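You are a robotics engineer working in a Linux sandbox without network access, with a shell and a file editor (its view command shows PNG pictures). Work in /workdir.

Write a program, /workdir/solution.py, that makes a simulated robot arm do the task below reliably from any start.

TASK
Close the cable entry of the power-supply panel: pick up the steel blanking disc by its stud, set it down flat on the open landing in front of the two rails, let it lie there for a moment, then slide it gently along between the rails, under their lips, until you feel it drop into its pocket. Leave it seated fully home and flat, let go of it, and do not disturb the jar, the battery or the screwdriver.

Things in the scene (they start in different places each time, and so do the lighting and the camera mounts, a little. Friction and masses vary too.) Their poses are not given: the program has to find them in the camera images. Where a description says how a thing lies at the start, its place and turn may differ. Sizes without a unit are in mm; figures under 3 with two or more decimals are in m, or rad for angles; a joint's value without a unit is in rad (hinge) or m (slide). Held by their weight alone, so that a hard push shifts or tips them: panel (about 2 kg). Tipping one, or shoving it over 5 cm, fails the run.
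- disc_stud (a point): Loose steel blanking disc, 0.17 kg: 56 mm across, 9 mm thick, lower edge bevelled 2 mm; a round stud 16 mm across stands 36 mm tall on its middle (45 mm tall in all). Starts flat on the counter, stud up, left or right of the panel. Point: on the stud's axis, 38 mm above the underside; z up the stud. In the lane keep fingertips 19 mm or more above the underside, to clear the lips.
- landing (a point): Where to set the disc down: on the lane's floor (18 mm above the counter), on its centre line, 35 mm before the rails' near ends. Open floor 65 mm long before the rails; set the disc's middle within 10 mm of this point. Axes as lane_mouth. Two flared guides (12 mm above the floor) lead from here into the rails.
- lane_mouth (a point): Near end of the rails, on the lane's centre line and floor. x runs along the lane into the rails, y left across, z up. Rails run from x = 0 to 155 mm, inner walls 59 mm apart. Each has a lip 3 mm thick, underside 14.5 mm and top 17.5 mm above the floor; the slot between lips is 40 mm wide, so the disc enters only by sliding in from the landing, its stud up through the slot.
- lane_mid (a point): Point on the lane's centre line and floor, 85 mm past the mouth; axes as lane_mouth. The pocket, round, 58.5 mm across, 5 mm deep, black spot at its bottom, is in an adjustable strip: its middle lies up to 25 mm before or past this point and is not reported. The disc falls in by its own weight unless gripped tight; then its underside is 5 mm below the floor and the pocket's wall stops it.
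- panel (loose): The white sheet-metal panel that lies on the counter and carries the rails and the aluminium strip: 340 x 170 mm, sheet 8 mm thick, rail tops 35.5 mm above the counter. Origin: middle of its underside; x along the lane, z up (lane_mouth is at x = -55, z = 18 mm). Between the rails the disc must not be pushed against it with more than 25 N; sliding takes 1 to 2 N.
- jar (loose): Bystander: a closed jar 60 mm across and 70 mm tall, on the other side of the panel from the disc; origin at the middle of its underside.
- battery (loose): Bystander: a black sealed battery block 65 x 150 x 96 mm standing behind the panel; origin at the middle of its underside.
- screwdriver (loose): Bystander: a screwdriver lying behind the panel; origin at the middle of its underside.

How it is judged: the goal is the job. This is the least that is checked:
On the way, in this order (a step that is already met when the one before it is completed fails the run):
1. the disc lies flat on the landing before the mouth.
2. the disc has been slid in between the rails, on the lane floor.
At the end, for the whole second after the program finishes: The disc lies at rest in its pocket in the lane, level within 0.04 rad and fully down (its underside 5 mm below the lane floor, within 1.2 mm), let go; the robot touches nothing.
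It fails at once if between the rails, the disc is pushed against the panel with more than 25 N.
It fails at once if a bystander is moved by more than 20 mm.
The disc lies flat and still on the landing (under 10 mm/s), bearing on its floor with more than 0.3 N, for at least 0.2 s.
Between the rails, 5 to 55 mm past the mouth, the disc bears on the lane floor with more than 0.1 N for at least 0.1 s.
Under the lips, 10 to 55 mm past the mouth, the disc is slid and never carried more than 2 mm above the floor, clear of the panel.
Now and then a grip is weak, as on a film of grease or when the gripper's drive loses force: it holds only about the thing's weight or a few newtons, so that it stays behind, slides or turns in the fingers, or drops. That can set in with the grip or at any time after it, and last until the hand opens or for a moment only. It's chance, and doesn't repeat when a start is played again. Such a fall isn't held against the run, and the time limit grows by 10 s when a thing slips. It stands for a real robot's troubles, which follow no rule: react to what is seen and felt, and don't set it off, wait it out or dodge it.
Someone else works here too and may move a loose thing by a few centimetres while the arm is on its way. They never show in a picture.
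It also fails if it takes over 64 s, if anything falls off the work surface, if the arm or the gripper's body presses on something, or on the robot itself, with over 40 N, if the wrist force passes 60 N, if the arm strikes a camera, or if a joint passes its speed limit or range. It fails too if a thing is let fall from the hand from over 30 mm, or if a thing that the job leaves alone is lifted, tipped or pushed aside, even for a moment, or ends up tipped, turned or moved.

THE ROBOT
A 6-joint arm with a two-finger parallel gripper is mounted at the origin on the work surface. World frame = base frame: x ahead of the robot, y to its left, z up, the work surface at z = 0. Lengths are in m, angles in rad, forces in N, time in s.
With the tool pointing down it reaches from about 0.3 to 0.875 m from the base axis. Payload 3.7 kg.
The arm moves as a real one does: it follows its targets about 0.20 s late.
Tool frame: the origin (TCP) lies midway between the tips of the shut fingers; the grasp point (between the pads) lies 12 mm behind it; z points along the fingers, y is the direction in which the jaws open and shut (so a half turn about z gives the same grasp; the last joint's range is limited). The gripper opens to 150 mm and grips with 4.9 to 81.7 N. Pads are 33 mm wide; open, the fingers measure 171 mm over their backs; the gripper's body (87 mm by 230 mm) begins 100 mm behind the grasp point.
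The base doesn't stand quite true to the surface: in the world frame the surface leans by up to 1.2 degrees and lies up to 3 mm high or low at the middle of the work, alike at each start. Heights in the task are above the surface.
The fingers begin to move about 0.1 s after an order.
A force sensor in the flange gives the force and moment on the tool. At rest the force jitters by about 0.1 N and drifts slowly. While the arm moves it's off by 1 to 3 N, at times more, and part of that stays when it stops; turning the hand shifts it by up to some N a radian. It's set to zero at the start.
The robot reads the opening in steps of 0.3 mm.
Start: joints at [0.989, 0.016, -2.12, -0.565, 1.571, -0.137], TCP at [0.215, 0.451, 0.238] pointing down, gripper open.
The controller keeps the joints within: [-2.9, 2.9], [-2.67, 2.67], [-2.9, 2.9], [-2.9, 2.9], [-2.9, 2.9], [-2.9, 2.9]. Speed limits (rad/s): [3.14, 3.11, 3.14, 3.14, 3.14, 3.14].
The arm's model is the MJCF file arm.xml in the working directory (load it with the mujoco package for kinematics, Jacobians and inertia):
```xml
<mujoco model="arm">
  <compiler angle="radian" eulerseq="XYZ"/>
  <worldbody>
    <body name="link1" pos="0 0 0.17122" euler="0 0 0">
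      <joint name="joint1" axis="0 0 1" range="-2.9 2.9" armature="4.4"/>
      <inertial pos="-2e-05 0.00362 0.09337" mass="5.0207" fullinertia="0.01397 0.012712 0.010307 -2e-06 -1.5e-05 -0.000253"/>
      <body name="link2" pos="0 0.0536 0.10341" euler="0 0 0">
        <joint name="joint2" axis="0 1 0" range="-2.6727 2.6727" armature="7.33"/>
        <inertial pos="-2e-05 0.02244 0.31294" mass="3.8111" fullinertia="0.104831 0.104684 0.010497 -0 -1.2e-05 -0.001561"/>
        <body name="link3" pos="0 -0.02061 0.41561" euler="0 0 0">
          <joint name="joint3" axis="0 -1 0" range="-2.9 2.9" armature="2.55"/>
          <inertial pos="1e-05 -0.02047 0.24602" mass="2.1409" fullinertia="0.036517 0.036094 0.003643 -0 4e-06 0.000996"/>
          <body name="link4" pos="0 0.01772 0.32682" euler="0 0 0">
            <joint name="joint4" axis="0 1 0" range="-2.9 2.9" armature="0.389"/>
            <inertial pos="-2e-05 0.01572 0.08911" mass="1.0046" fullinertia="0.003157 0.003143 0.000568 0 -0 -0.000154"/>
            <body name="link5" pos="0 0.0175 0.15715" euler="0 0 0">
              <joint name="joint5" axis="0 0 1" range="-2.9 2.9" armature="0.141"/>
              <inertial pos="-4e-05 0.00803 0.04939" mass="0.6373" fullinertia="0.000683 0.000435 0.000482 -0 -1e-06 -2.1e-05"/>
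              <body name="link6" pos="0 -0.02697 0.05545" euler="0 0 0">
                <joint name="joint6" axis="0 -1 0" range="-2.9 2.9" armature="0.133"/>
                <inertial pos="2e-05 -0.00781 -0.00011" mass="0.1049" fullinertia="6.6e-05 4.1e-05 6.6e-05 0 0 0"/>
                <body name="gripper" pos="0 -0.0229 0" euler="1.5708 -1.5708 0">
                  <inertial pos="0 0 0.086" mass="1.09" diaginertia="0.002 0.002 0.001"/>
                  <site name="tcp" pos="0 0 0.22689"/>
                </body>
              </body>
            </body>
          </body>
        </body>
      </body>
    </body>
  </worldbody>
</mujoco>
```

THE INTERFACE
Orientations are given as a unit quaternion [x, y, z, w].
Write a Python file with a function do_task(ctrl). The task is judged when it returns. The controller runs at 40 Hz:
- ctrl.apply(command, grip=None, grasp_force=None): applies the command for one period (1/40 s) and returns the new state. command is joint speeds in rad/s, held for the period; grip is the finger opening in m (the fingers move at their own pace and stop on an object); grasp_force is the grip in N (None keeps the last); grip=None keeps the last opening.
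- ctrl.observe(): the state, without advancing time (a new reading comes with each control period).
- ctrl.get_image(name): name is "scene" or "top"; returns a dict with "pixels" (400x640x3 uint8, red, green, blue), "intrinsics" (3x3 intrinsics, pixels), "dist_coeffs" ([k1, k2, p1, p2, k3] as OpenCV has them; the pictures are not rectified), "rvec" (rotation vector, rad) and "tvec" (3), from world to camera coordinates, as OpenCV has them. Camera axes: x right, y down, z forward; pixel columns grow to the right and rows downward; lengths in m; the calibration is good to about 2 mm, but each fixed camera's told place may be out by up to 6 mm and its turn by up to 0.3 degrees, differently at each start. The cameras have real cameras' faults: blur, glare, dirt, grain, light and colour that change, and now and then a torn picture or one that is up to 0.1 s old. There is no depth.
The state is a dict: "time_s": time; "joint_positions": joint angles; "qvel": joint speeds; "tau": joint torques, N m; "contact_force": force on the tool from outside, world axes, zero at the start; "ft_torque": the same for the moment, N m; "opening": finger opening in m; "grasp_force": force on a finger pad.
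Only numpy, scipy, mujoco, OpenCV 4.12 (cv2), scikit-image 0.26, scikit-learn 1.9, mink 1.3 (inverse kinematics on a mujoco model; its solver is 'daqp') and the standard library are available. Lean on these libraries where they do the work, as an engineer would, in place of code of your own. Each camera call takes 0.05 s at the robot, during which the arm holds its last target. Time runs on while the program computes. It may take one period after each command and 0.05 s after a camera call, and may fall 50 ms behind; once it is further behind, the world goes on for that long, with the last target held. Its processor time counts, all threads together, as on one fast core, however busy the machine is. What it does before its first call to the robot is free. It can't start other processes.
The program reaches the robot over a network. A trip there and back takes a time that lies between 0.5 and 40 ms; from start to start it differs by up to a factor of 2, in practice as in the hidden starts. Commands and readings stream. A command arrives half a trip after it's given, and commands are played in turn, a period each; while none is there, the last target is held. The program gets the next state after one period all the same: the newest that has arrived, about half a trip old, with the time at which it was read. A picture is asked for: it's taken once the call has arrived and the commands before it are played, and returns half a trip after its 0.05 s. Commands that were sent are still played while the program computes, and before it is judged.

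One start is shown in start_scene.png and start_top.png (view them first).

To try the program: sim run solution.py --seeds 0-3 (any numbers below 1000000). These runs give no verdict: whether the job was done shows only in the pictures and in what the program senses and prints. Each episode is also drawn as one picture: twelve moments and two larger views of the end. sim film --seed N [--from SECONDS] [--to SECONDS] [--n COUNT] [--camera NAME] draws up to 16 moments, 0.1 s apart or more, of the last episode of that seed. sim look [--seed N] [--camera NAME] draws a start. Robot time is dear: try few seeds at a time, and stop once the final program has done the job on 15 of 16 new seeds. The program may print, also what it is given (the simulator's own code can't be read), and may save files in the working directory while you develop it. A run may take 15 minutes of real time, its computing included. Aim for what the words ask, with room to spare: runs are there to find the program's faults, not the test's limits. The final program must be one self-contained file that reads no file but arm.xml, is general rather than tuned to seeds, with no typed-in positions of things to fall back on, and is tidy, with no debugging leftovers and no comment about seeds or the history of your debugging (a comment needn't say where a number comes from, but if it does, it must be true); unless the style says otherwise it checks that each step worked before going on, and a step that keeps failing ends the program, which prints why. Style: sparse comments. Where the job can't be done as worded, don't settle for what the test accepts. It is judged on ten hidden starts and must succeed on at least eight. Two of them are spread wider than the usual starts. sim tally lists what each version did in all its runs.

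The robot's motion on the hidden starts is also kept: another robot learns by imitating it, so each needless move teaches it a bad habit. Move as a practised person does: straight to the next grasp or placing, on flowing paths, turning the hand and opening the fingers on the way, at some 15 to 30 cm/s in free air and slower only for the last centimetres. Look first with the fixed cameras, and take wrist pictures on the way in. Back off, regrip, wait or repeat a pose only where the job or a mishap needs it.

View /workdir/start_scene.png

View /workdir/start_top.png

```bash
cd /workdir; ls -la; cat arm.xml | head -5; sim --help; sim run --help; sim look --help; sim film --help; nproc
```

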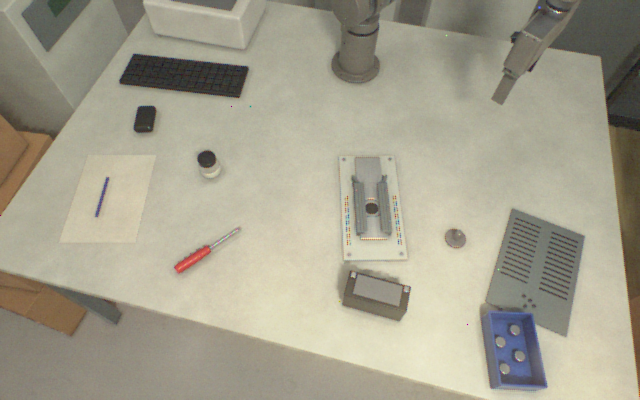

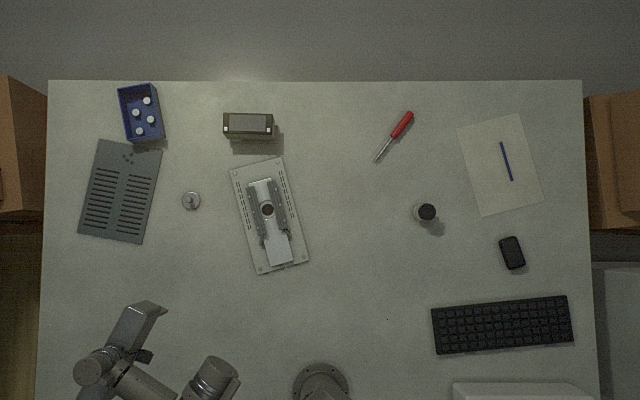

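```text
total 760
drwxr-xr-x  3 agent agent   4096 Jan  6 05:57 .
drwxr-xr-x 23 root  root    4096 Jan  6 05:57 ..
-rw-r--r--  1 agent agent   2086 Jan  1  1970 arm.xml
drwxr-xr-x  2 agent agent   4096 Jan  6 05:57 pics
-rw-r--r--  1 agent agent 351203 Jan  1  1970 start_scene.png
-rw-r--r--  1 agent agent 409353 Jan  1  1970 start_top.png
<mujoco model="arm">
  <compiler angle="radian" eulerseq="XYZ"/>
  <worldbody>
    <body name="link1" pos="0 0 0.17122" euler="0 0 0">
      <joint name="joint1" axis="0 0 1" range="-2.9 2.9" armature="4.4"/>
usage: sim [-h] {run,look,film,tally} ...

positional arguments:
  {run,look,film,tally}

options:
  -h, --help            show this help message and exit
usage: sim run [-h] [--seeds SEEDS] [--film] program

positional arguments:
  program

options:
  -h, --help     show this help message and exit
  --seeds SEEDS
  --film
usage: sim look [-h] [--seed SEED] [--camera CAMERA]

options:
  -h, --help       show this help message and exit
  --seed SEED
  --camera CAMERA
usage: sim film [-h] [--seed SEED] [--from START] [--to STOP] [--n N]
                [--camera CAMERA]

options:
  -h, --help       show this help message and exit
  --seed SEED
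  --from START
  --to STOP
  --n N
  --camera CAMERA
4
```

```bash
cd /workdir; mkdir -p data; cat > grab.py <<'E'
import numpy as np, pickle, os, time
def do_task(ctrl):
    s=ctrl.observe(); print(s)
    out=[]
    for i in range(4):
        for n in ("top","scene"):
            im=ctrl.get_image(n); im['name']=n; out.append(im)
    print(ctrl.observe()['time_s'])
    for im in out[:2]: print({k:v for k,v in im.items() if k!='pixels'})
    k=len(os.listdir('data'))
    pickle.dump(out,open(f'data/g{k:02d}.pkl','wb'))
E
sim run grab.py --seeds 0-1; ls data pics; sim look --seed 2
```

```text
seed 0: ran (1.76 s)
  peaks (forces smoothed over 0.04 s; joint_speed as a share of its limit): {'wrist_N': 0.02, 'joint_speed': 0.0}
  printed:
    {'time_s': 0.0, 'joint_positions': array([ 0.98920086,  0.01641222, -2.11962361, -0.56427549,  1.57080535,
           -0.13680327]), 'qvel': array([ 0.00037219, -0.00016075, -0.00070596, -0.00056996, -0.00043203,
           -0.00029938]), 'tau': array([-8.58806859e-02, -1.76617913e+01,  1.80559906e+01, -4.74903196e+00,
           -1.77961966e-02,  4.43199505e-03]), 'contact_force': array([0., 0., 0.]), 'ft_torque': array([-2.88909522e-05, -4.06504928e-04,  2.45899059e-04]), 'grasp_force': 0.0, 'opening': 0.149952}
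    0.4583
    {'intrinsics': array([[500.2,   0. , 316.6],
           [  0. , 500.2, 198.5],
           [  0. ,   0. ,   1. ]]), 'dist_coeffs': array([0.069, 0.   , 0.   , 0.   , 0.   ]), 'rvec': array([ 2.16264698, -2.18027253,  0.0663556 ]), 'tvec': array([0.01873384, 0.59763201, 1.5312085 ]), 'name': 'top'}
    {'intrinsics': array([[425.21 ,   0.   , 317.53 ],
           [  0.   , 425.21 , 198.465],
           [  0.   ,   0.   ,   1.   ]]), 'dist_coeffs': array([0., 0., 0., 0., 0.]), 'rvec': array([ 1.72829674,  2.14568979, -0.52978309]), 'tvec': array([ 0.08998959, -0.47841669,  1.49498508]), 'name': 'scene'}
seed 1: ran (1.74 s)
  peaks (forces smoothed over 0.04 s; joint_speed as a share of its limit): {'wrist_N': 0.02, 'joint_speed': 0.0}
  printed:
    {'time_s': 0.0, 'joint_positions': array([ 0.98920236,  0.01641359, -2.1196257 , -0.56427698,  1.57080577,
           -0.13679931]), 'qvel': array([-0.00011275,  0.0001811 , -0.00060254, -0.00030729,  0.0009174 ,
            0.0003125 ]), 'tau': array([-8.34595346e-02, -1.76764320e+01,  1.80615165e+01, -4.74737388e+00,
           -5.45854824e-03,  1.03631537e-02]), 'contact_force': array([0., 0., 0.]), 'ft_torque': array([0.00471162, 0.0031409 , 0.00177539]), 'grasp_force': 0.0, 'opening': 0.149952}
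    0.4417
    {'intrinsics': array([[500.2,   0. , 316.6],
           [  0. , 500.2, 198.5],
           [  0. ,   0. ,   1. ]]), 'dist_coeffs': array([0.069, 0.   , 0.   , 0.   , 0.   ]), 'rvec': array([ 2.14285265, -2.18870171,  0.0692281 ]), 'tvec': array([0.04250423, 0.59223893, 1.54934379]), 'name': 'top'}
    {'intrinsics': array([[425.21 ,   0.   , 317.53 ],
           [  0.   , 425.21 , 198.465],
           [  0.   ,   0.   ,   1.   ]]), 'dist_coeffs': array([0., 0., 0., 0., 0.]), 'rvec': array([ 1.7744762 ,  2.08659002, -0.52540856]), 'tvec': array([ 0.05058124, -0.48619015,  1.46733734]), 'name': 'scene'}
2 run
data:
g00.pkl
g01.pkl

pics:
picture: /workdir/pics/look_1.png
```

```bash
cd /workdir; sim run grab.py --seeds 2-11 | grep -E "^seed"; ls data pics; cat > v.py <<'E'
import pickle,cv2,numpy as np,glob
fs=sorted(glob.glob('data/g*.pkl'))
for j,n in enumerate(('top','scene')):
    ims=[pickle.load(open(f,'rb'))[j]['pixels'][:,:,::-1] for f in fs]
    cv2.imwrite(f'm_{n}.png',np.vstack([np.hstack(ims[i:i+3]) for i in range(0,12,3)]))
for f in fs:
    d=pickle.load(open(f,'rb'))
    print([(-cv2.Rodrigues(i['rvec'])[0].T@i['tvec']).round(3) for i in d[:2]])
E
python v.py
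```

View /workdir/m_top.png

View /workdir/m_scene.png

View /workdir/pics/look_1.png

```text
seed 2: ran (1.73 s)
seed 3: ran (1.76 s)
seed 4: ran (1.73 s)
seed 5: ran (1.73 s)
seed 6: ran (1.73 s)
seed 7: ran (1.74 s)
seed 8: ran (1.75 s)
seed 9: ran (1.73 s)
seed 10: ran (1.73 s)
seed 11: ran (1.73 s)
data:
g00.pkl
g01.pkl
g02.pkl
g03.pkl
g04.pkl
g05.pkl
g06.pkl
g07.pkl
g08.pkl
g09.pkl
g10.pkl
g11.pkl

pics:
look_1.png
[array([ 0.473, -0.015,  1.574]), array([1.142, 0.12 , 1.074])]
[array([ 0.456, -0.005,  1.595]), array([1.145, 0.1  , 1.035])]
[array([0.467, 0.012, 1.601]), array([1.161, 0.127, 1.06 ])]
[array([ 0.48 , -0.005,  1.602]), array([1.16 , 0.111, 1.061])]
[array([ 0.457, -0.018,  1.598]), array([1.158, 0.136, 1.061])]
[array([0.466, 0.007, 1.587]), array([1.148, 0.109, 1.06 ])]
[array([ 0.493, -0.019,  1.589]), array([1.144, 0.115, 1.066])]
[array([ 0.453, -0.014,  1.579]), array([1.136, 0.104, 1.035])]
[array([0.488, 0.004, 1.591]), array([1.175, 0.12 , 1.035])]
[array([ 0.466, -0.006,  1.6  ]), array([1.15 , 0.128, 1.047])]
[array([ 0.493, -0.015,  1.605]), array([1.145, 0.126, 1.058])]
[array([ 0.463, -0.013,  1.606]), array([1.137, 0.137, 1.059])]
```

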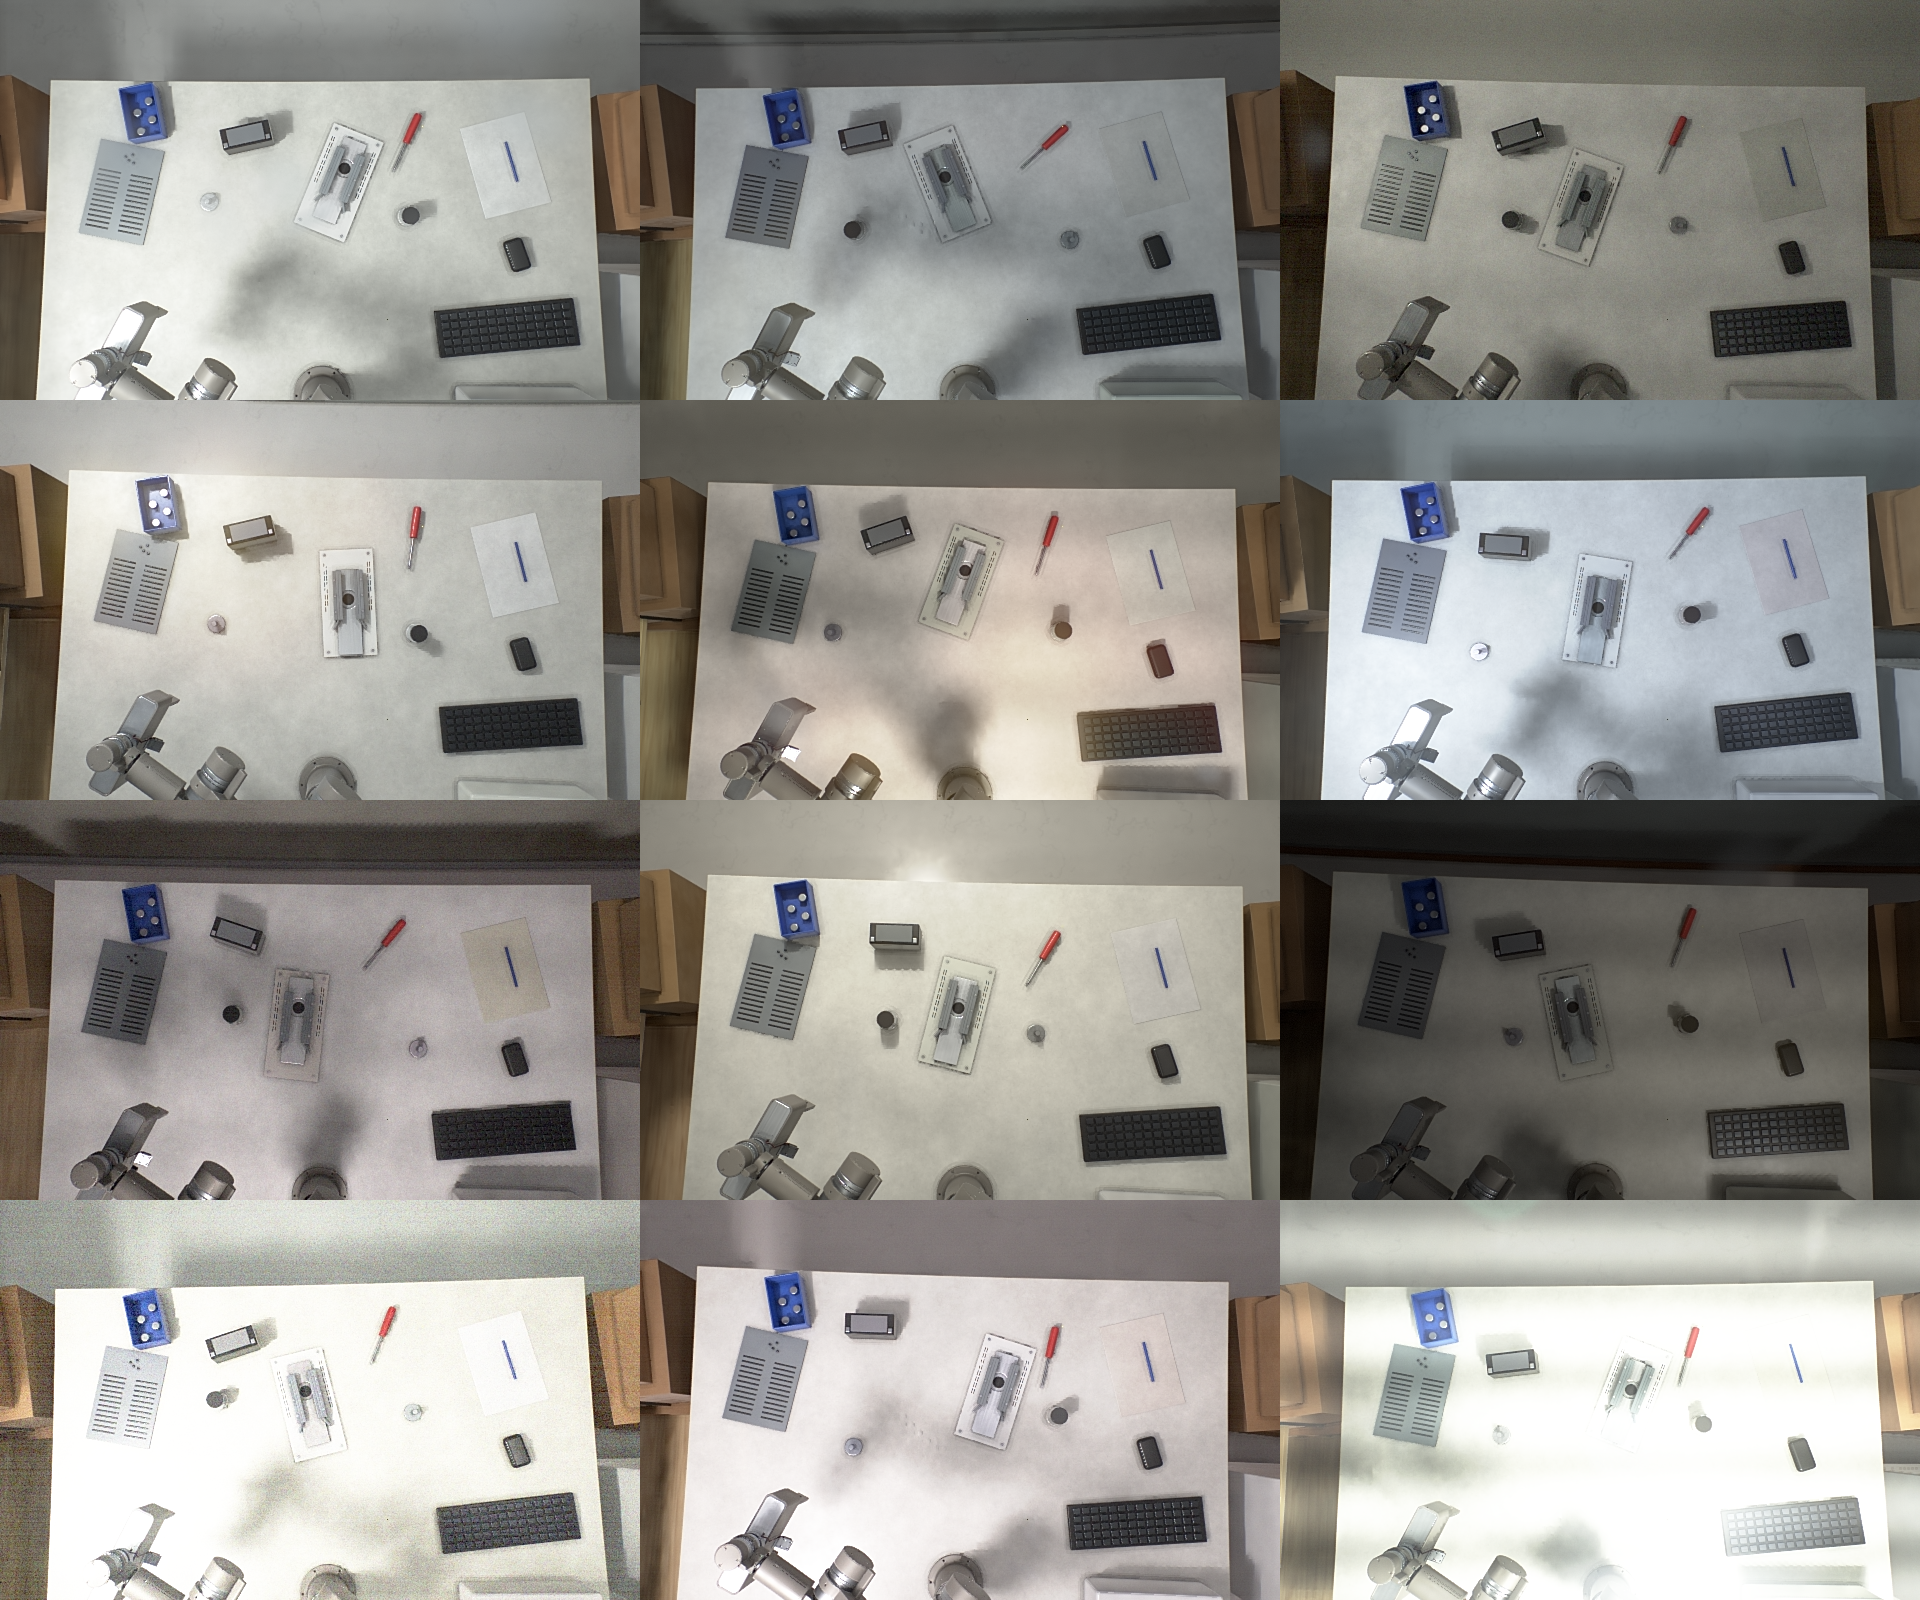

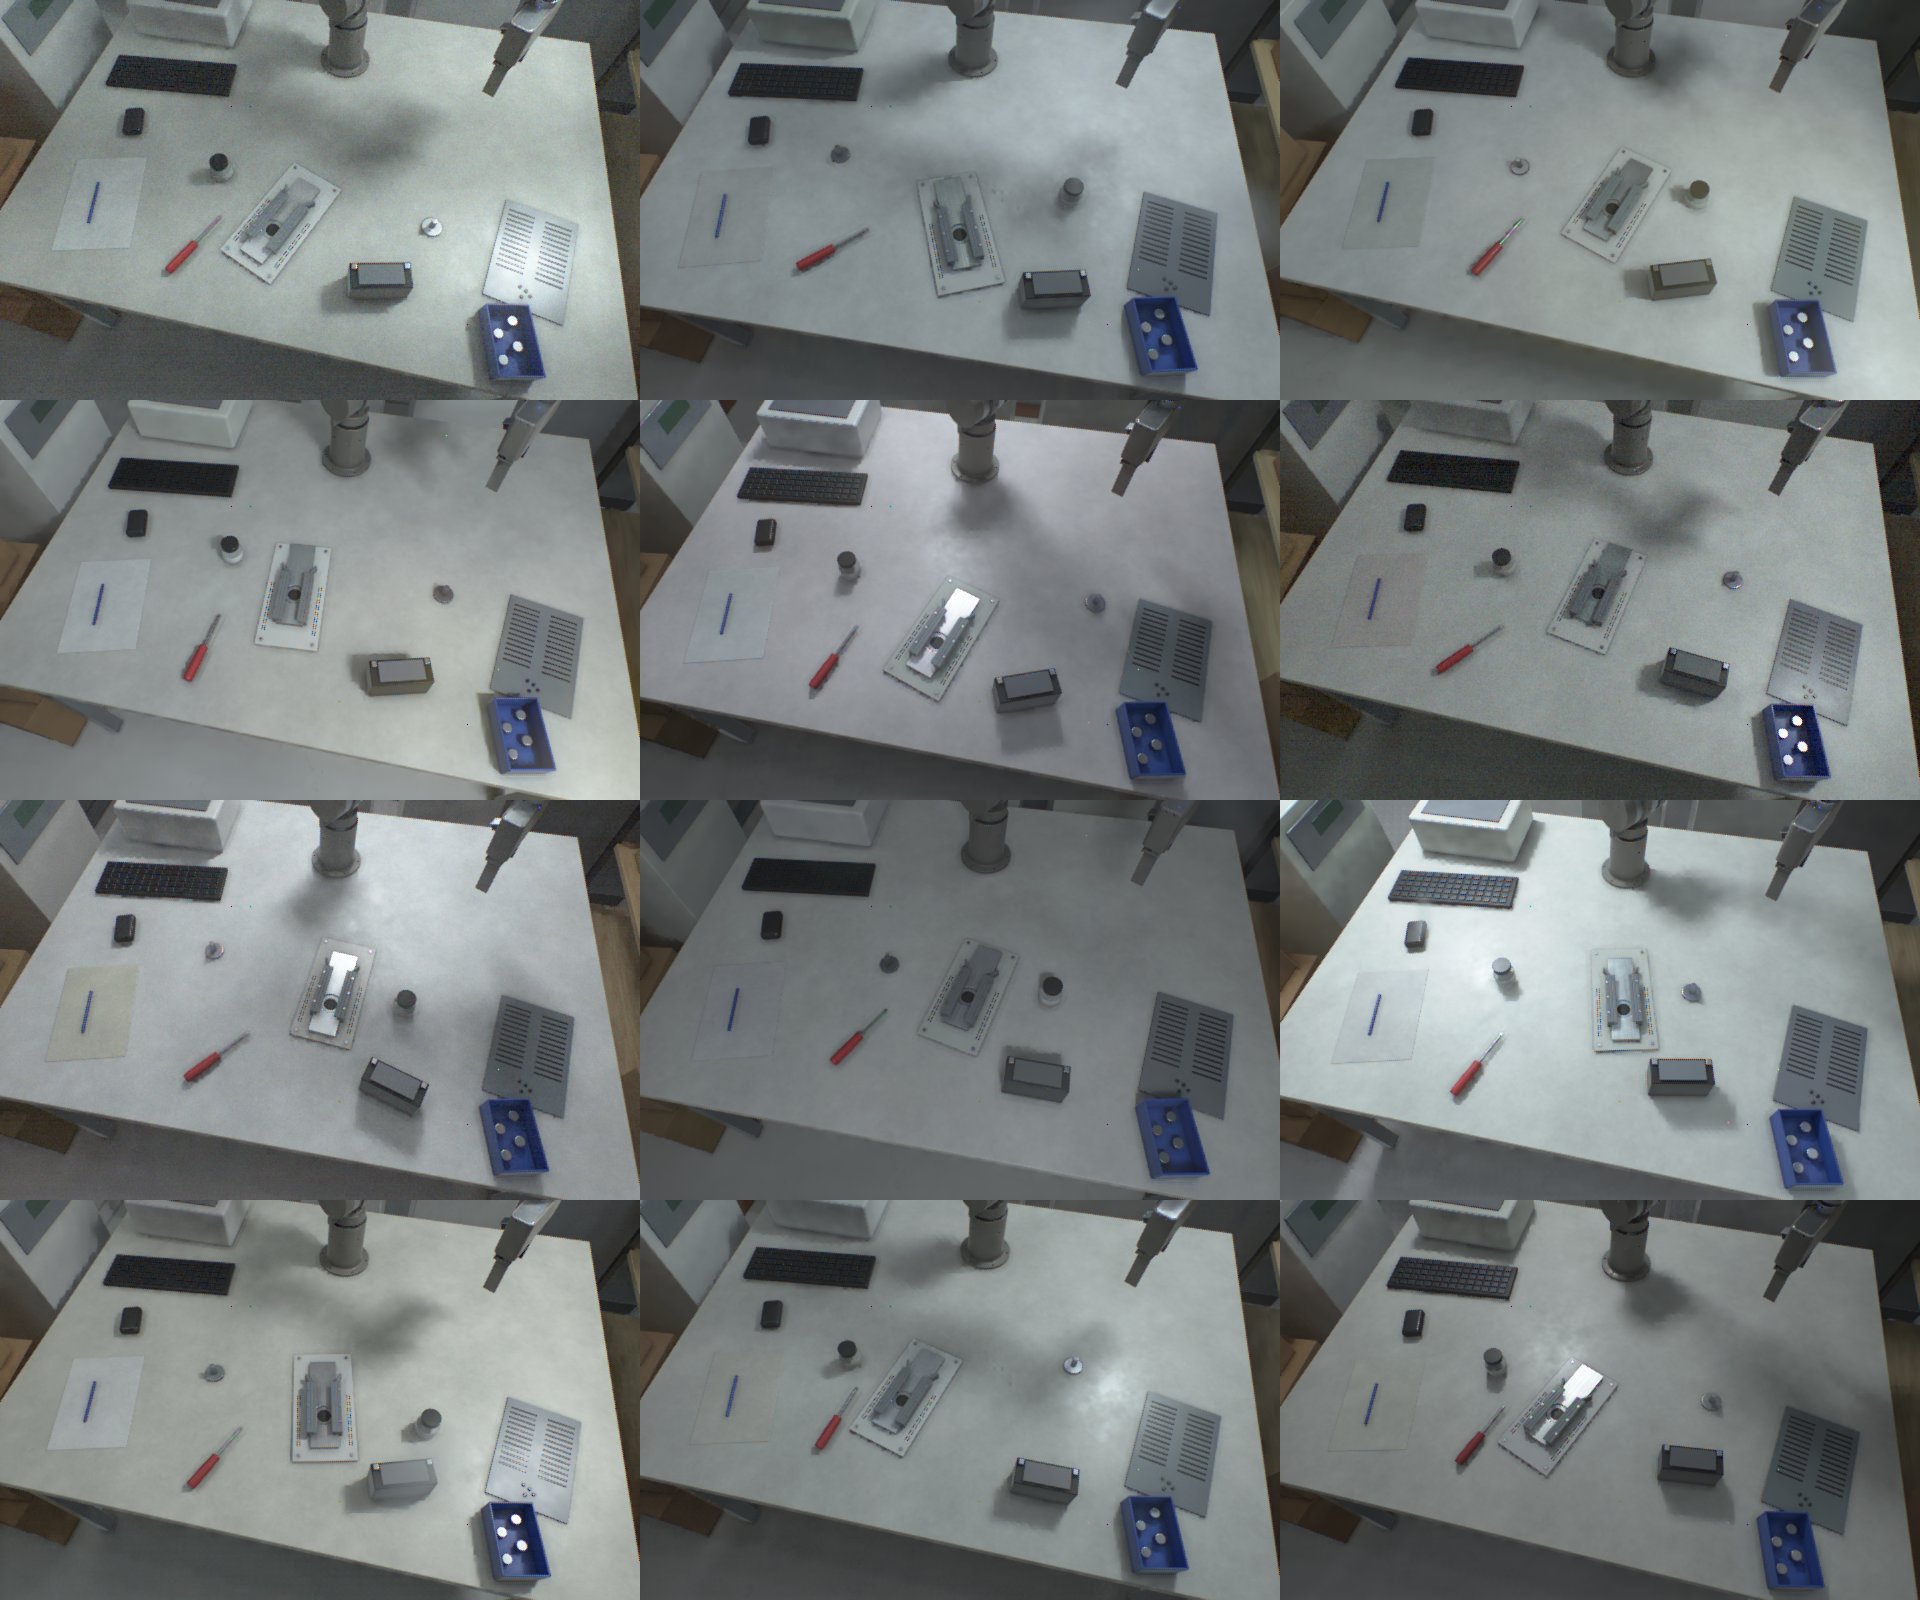

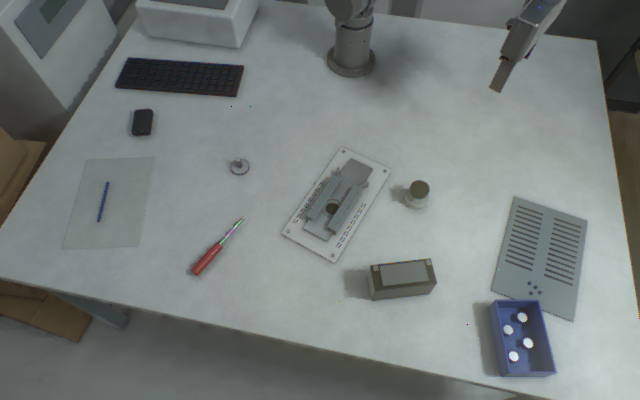

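```bash
cd /workdir; cat > lib.py <<'E'
import pickle,cv2,numpy as np,glob
def proj(im,P):
    P=np.asarray(P,float); R=cv2.Rodrigues(im['rvec'])[0]; c=P@R.T+im['tvec']
    xy=c[...,:2]/c[...,2:]; r2=(xy**2).sum(-1,keepdims=True); k=im['dist_coeffs']
    xy=xy*(1+k[0]*r2); K=im['intrinsics']
    return xy*[K[0,0],K[1,1]]+[K[0,2],K[1,2]]
def rect(im,pix,c,yaw,hx,hy,res,z):
    u,v=np.meshgrid(np.arange(-hx,hx+1e-9,res),np.arange(-hy,hy+1e-9,res))
    P=np.stack([c[0]+u*np.cos(yaw)-v*np.sin(yaw),c[1]+u*np.sin(yaw)+v*np.cos(yaw),u*0+z],-1)
    m=proj(im,P).astype(np.float32)
    return cv2.remap(pix,m[...,0],m[...,1],cv2.INTER_CUBIC)
def load(f):
    d=pickle.load(open(f,'rb')); o={}
    for j,n in enumerate(('top','scene')):
        o[n]=dict(d[j]); o[n]['avg']=np.mean([x['pixels'] for x in d[j::2]],0).astype(np.float32); o[n]['all']=[x['pixels'] for x in d[j::2]]
    return o
fs=sorted(glob.glob('data/g*.pkl'))
E
cat > v.py <<'E'
from lib import *
rows=[]
for k in (3,7,11,8):
    d=load(fs[k])
    rows.append(np.hstack([rect(d[n],d[n]['avg'],(.55,0),np.pi/2,.45,.22,.001,.018) for n in d]))
cv2.imwrite('a.png',np.vstack(rows)[:,:,::-1].clip(0,255).astype(np.uint8))
d=load(fs[11])
cv2.imwrite('b.png',np.vstack([np.hstack(d[n]['all'][:3]) for n in d])[:,:,::-1])
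E
python v.py
```

View /workdir/a.png

View /workdir/b.png

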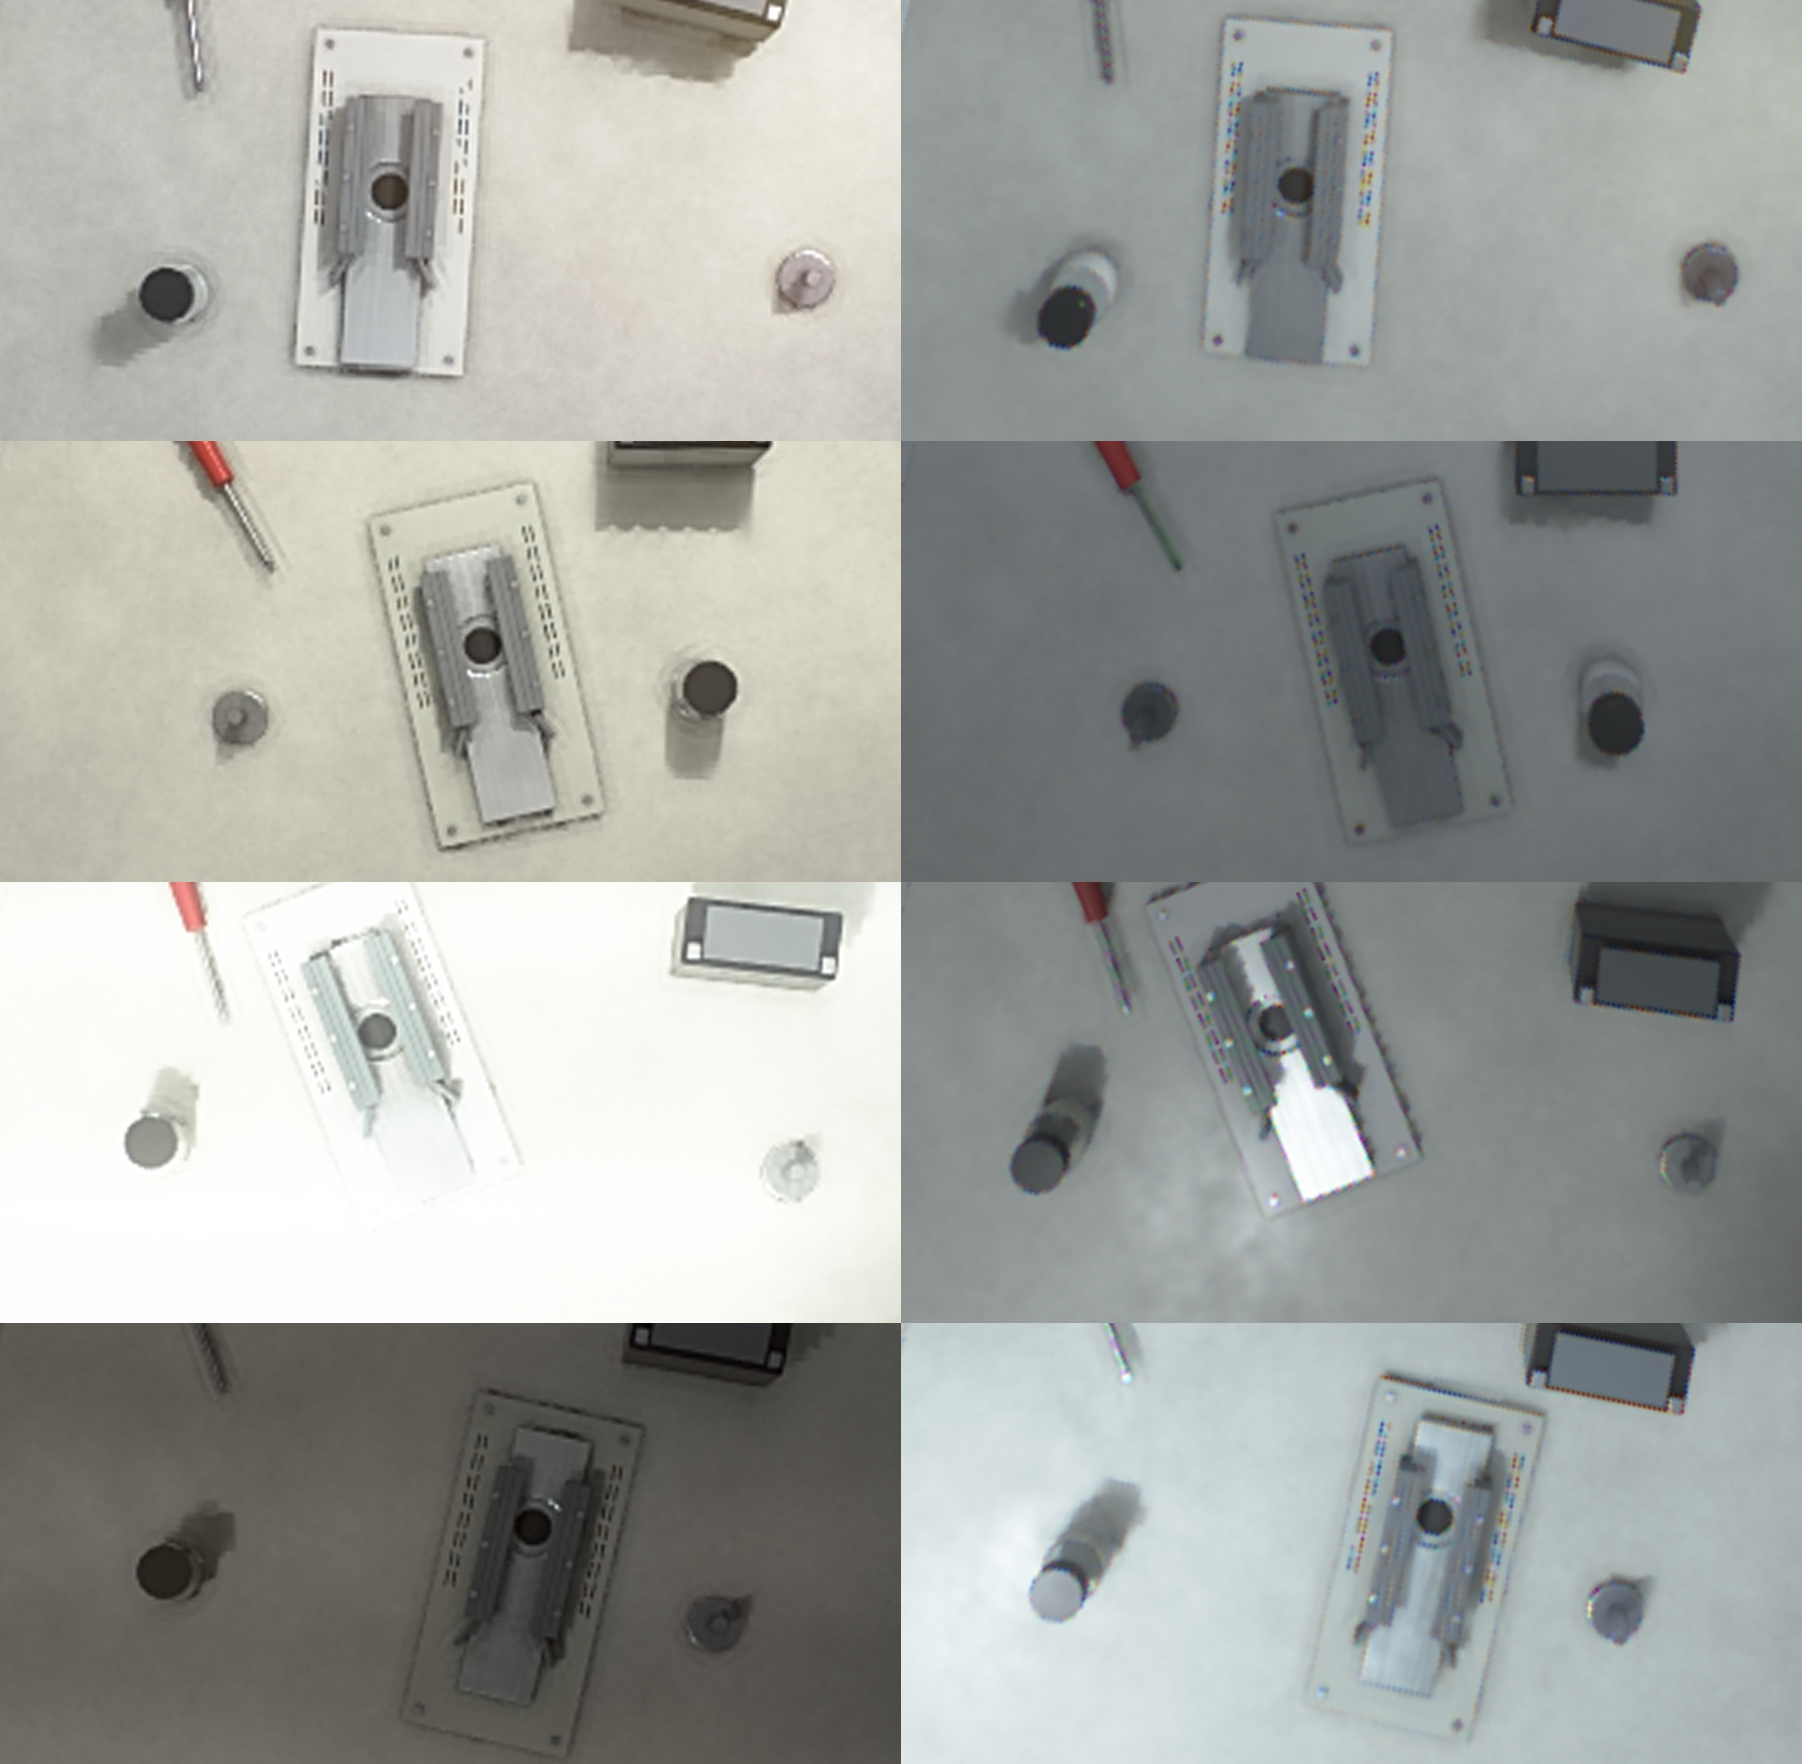

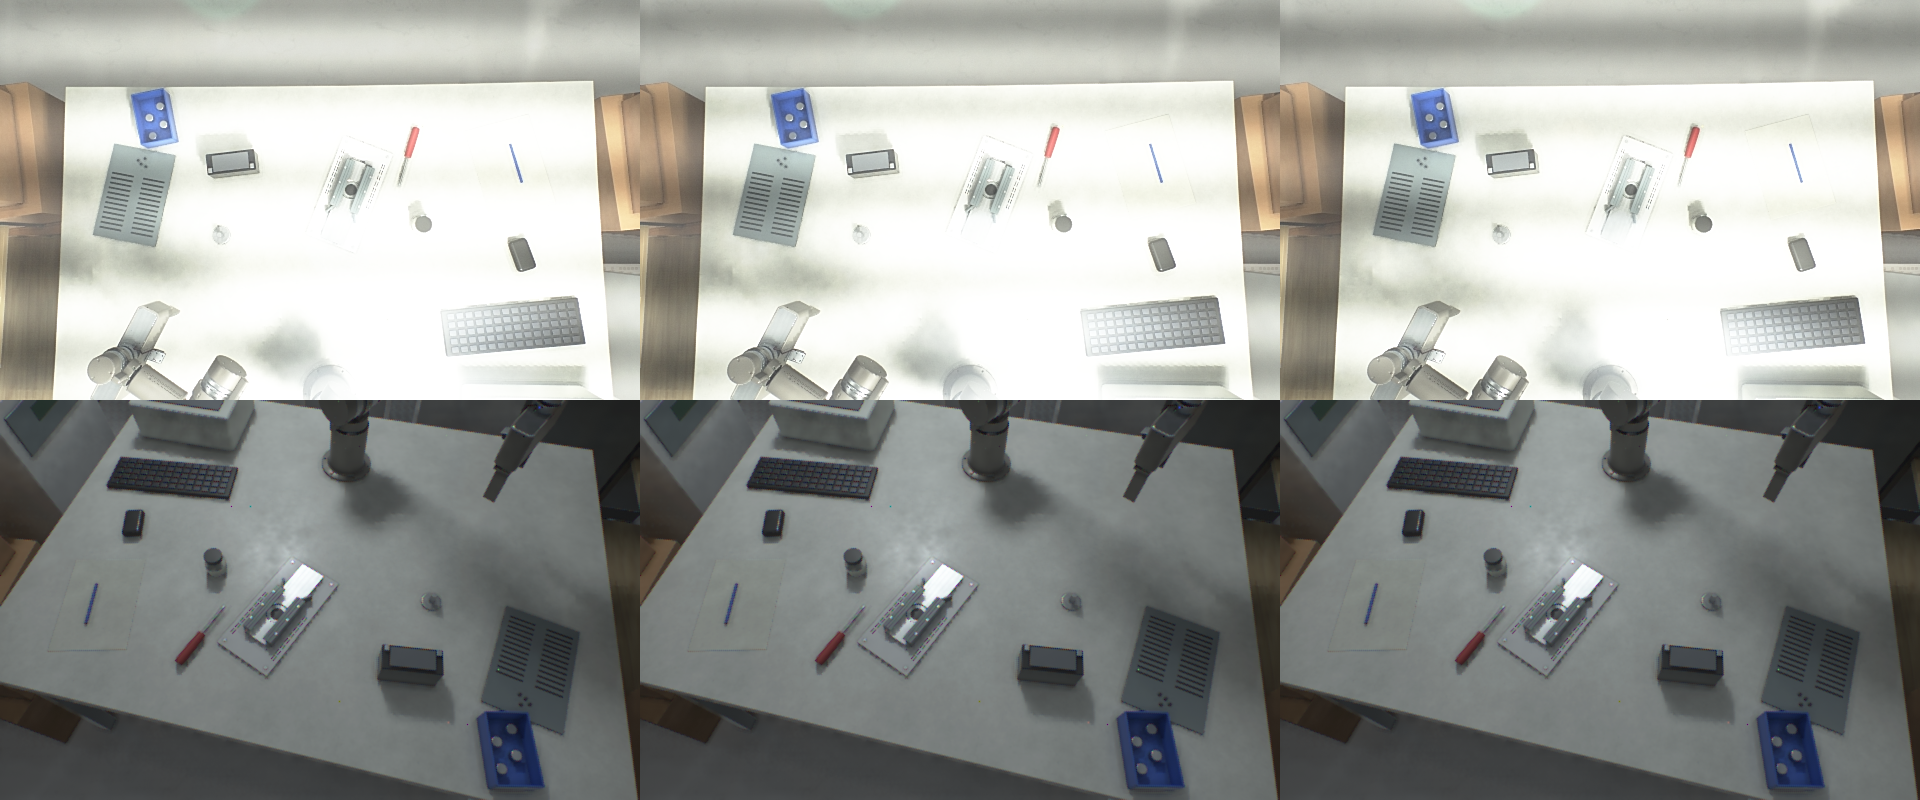

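```bash
cd /workdir; cat > v.py <<'E'
from lib import *
from scipy.optimize import minimize
from scipy.ndimage import map_coordinates as mc
def seg(a,b,z,n):
    a=np.array(a,float);b=np.array(b,float);t=np.linspace(0,1,n)[:,None]
    p=a+(b-a)*t;return np.c_[p,np.full(n,z)]/1e3,np.tile(np.r_[(b-a)/np.linalg.norm(b-a),0],(n,1))
S=[seg((-170,s*85),(170,s*85),8,30) for s in(1,-1)]+[seg((s*170,-85),(s*170,85),8,20) for s in(1,-1)]+[seg((-55,s*20),(100,s*20),35,15) for s in(1,-1)]
P=np.vstack([s[0] for s in S]);T=np.vstack([s[1] for s in S])
def field(im,s):
    g=cv2.GaussianBlur(np.log(im['avg'].mean(2)+10),(0,0),s)
    return cv2.Sobel(g,-1,1,0)/8,cv2.Sobel(g,-1,0,1)/8
def sc(im,F,p):
    c,s=np.cos(p[2]),np.sin(p[2]);R=np.array([[c,-s,0],[s,c,0],[0,0,1]])
    W=P@R.T+[p[0],p[1],0];u=proj(im,W);t=proj(im,W+1e-3*T@R.T)-u;t/=np.linalg.norm(t,axis=1)[:,None]
    gx,gy=[mc(f,u[:,::-1].T,order=1) for f in F]
    return (((gx*t[:,1]-gy*t[:,0])**2-(gx*t[:,0]+gy*t[:,1])**2)/(gx*gx+gy*gy+.015**2)).mean()
px=[(345,169),(305,177),(305,196),(348,199),(324,170),(318,207),(299,208),(318,207),(290,210),(305,191),(359,183),(350,190)]
acc={'top':[],'scene':[]}
for f,q in zip(fs,px):
    d=load(f);im=d['top'];R=cv2.Rodrigues(im['rvec'])[0];C=-R.T@im['tvec'];r=R.T@np.linalg.solve(im['intrinsics'],[*q,1]);w=C+r*(.013-C[2])/r[2]
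    Fs={n:field(d[n],1.2) for n in d}
    best=max(((sum(sc(d[n],Fs[n],p) for n in d),p) for p in [(w[0]-a*np.cos(y),w[1]-a*np.sin(y),y) for y in np.arange(-.6,.6,.03) for a in np.arange(0,.06,.005)]))[1]
    o=[]
    for n in d:
        b=max(((sc(d[n],Fs[n],p),p) for p in [(best[0]+a,best[1]+b,best[2]) for a in np.arange(-.012,.013,.003) for b in np.arange(-.012,.013,.003)]))[1]
        p=minimize(lambda p:-sc(d[n],Fs[n],p),b,method='Nelder-Mead',options=dict(initial_simplex=np.array(b)+np.r_[np.zeros((1,3)),np.diag([.002,.002,.02])],xatol=1e-5)).x
        o.append(p);acc[n].append([rect(d[n],d[n]['avg'],p,p[2],.2,.11,.0004,z) for z in(.008,.0355)])
    print(o[0].round(3),((o[1]-o[0])*1e3).round(1))
out=[]
for n in acc:
    out.append(np.hstack([np.mean([a[j]/a[j].mean()*140 for a in acc[n]],0) for j in (0,1)]))
cv2.imwrite('a.png',np.vstack(out)[:,:,::-1].clip(0,255).astype(np.uint8))
E
python v.py
```

View /workdir/a.png

```text
[ 0.651 -0.054 -0.391] [-9.8 -2.4  4.8]
[0.646 0.061 0.36 ] [  4.8 -11.4  -2.5]
[ 0.577  0.065 -0.327] [-7.   2.5 20. ]
[ 0.57  -0.062  0.069] [ 2.2  6.6 -3.1]
[ 0.654  0.029 -0.319] [  4.  -11.3  -6. ]
[ 0.548  0.017 -0.181] [ 2.3 -3.6 14.9]
[ 0.522  0.067 -0.113] [ 1.   6.9 30.9]
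[ 0.542  0.038 -0.216] [ 1.8 10.1  2.8]
[0.513 0.076 0.229] [6.8 0.2 2. ]
[0.59  0.05  0.222] [-7.3  1.6 -1. ]
[ 0.599 -0.11  -0.279] [ 7.1  4.1 -2.3]
[ 0.606 -0.07  -0.366] [11.8  5.5  8.5]
```

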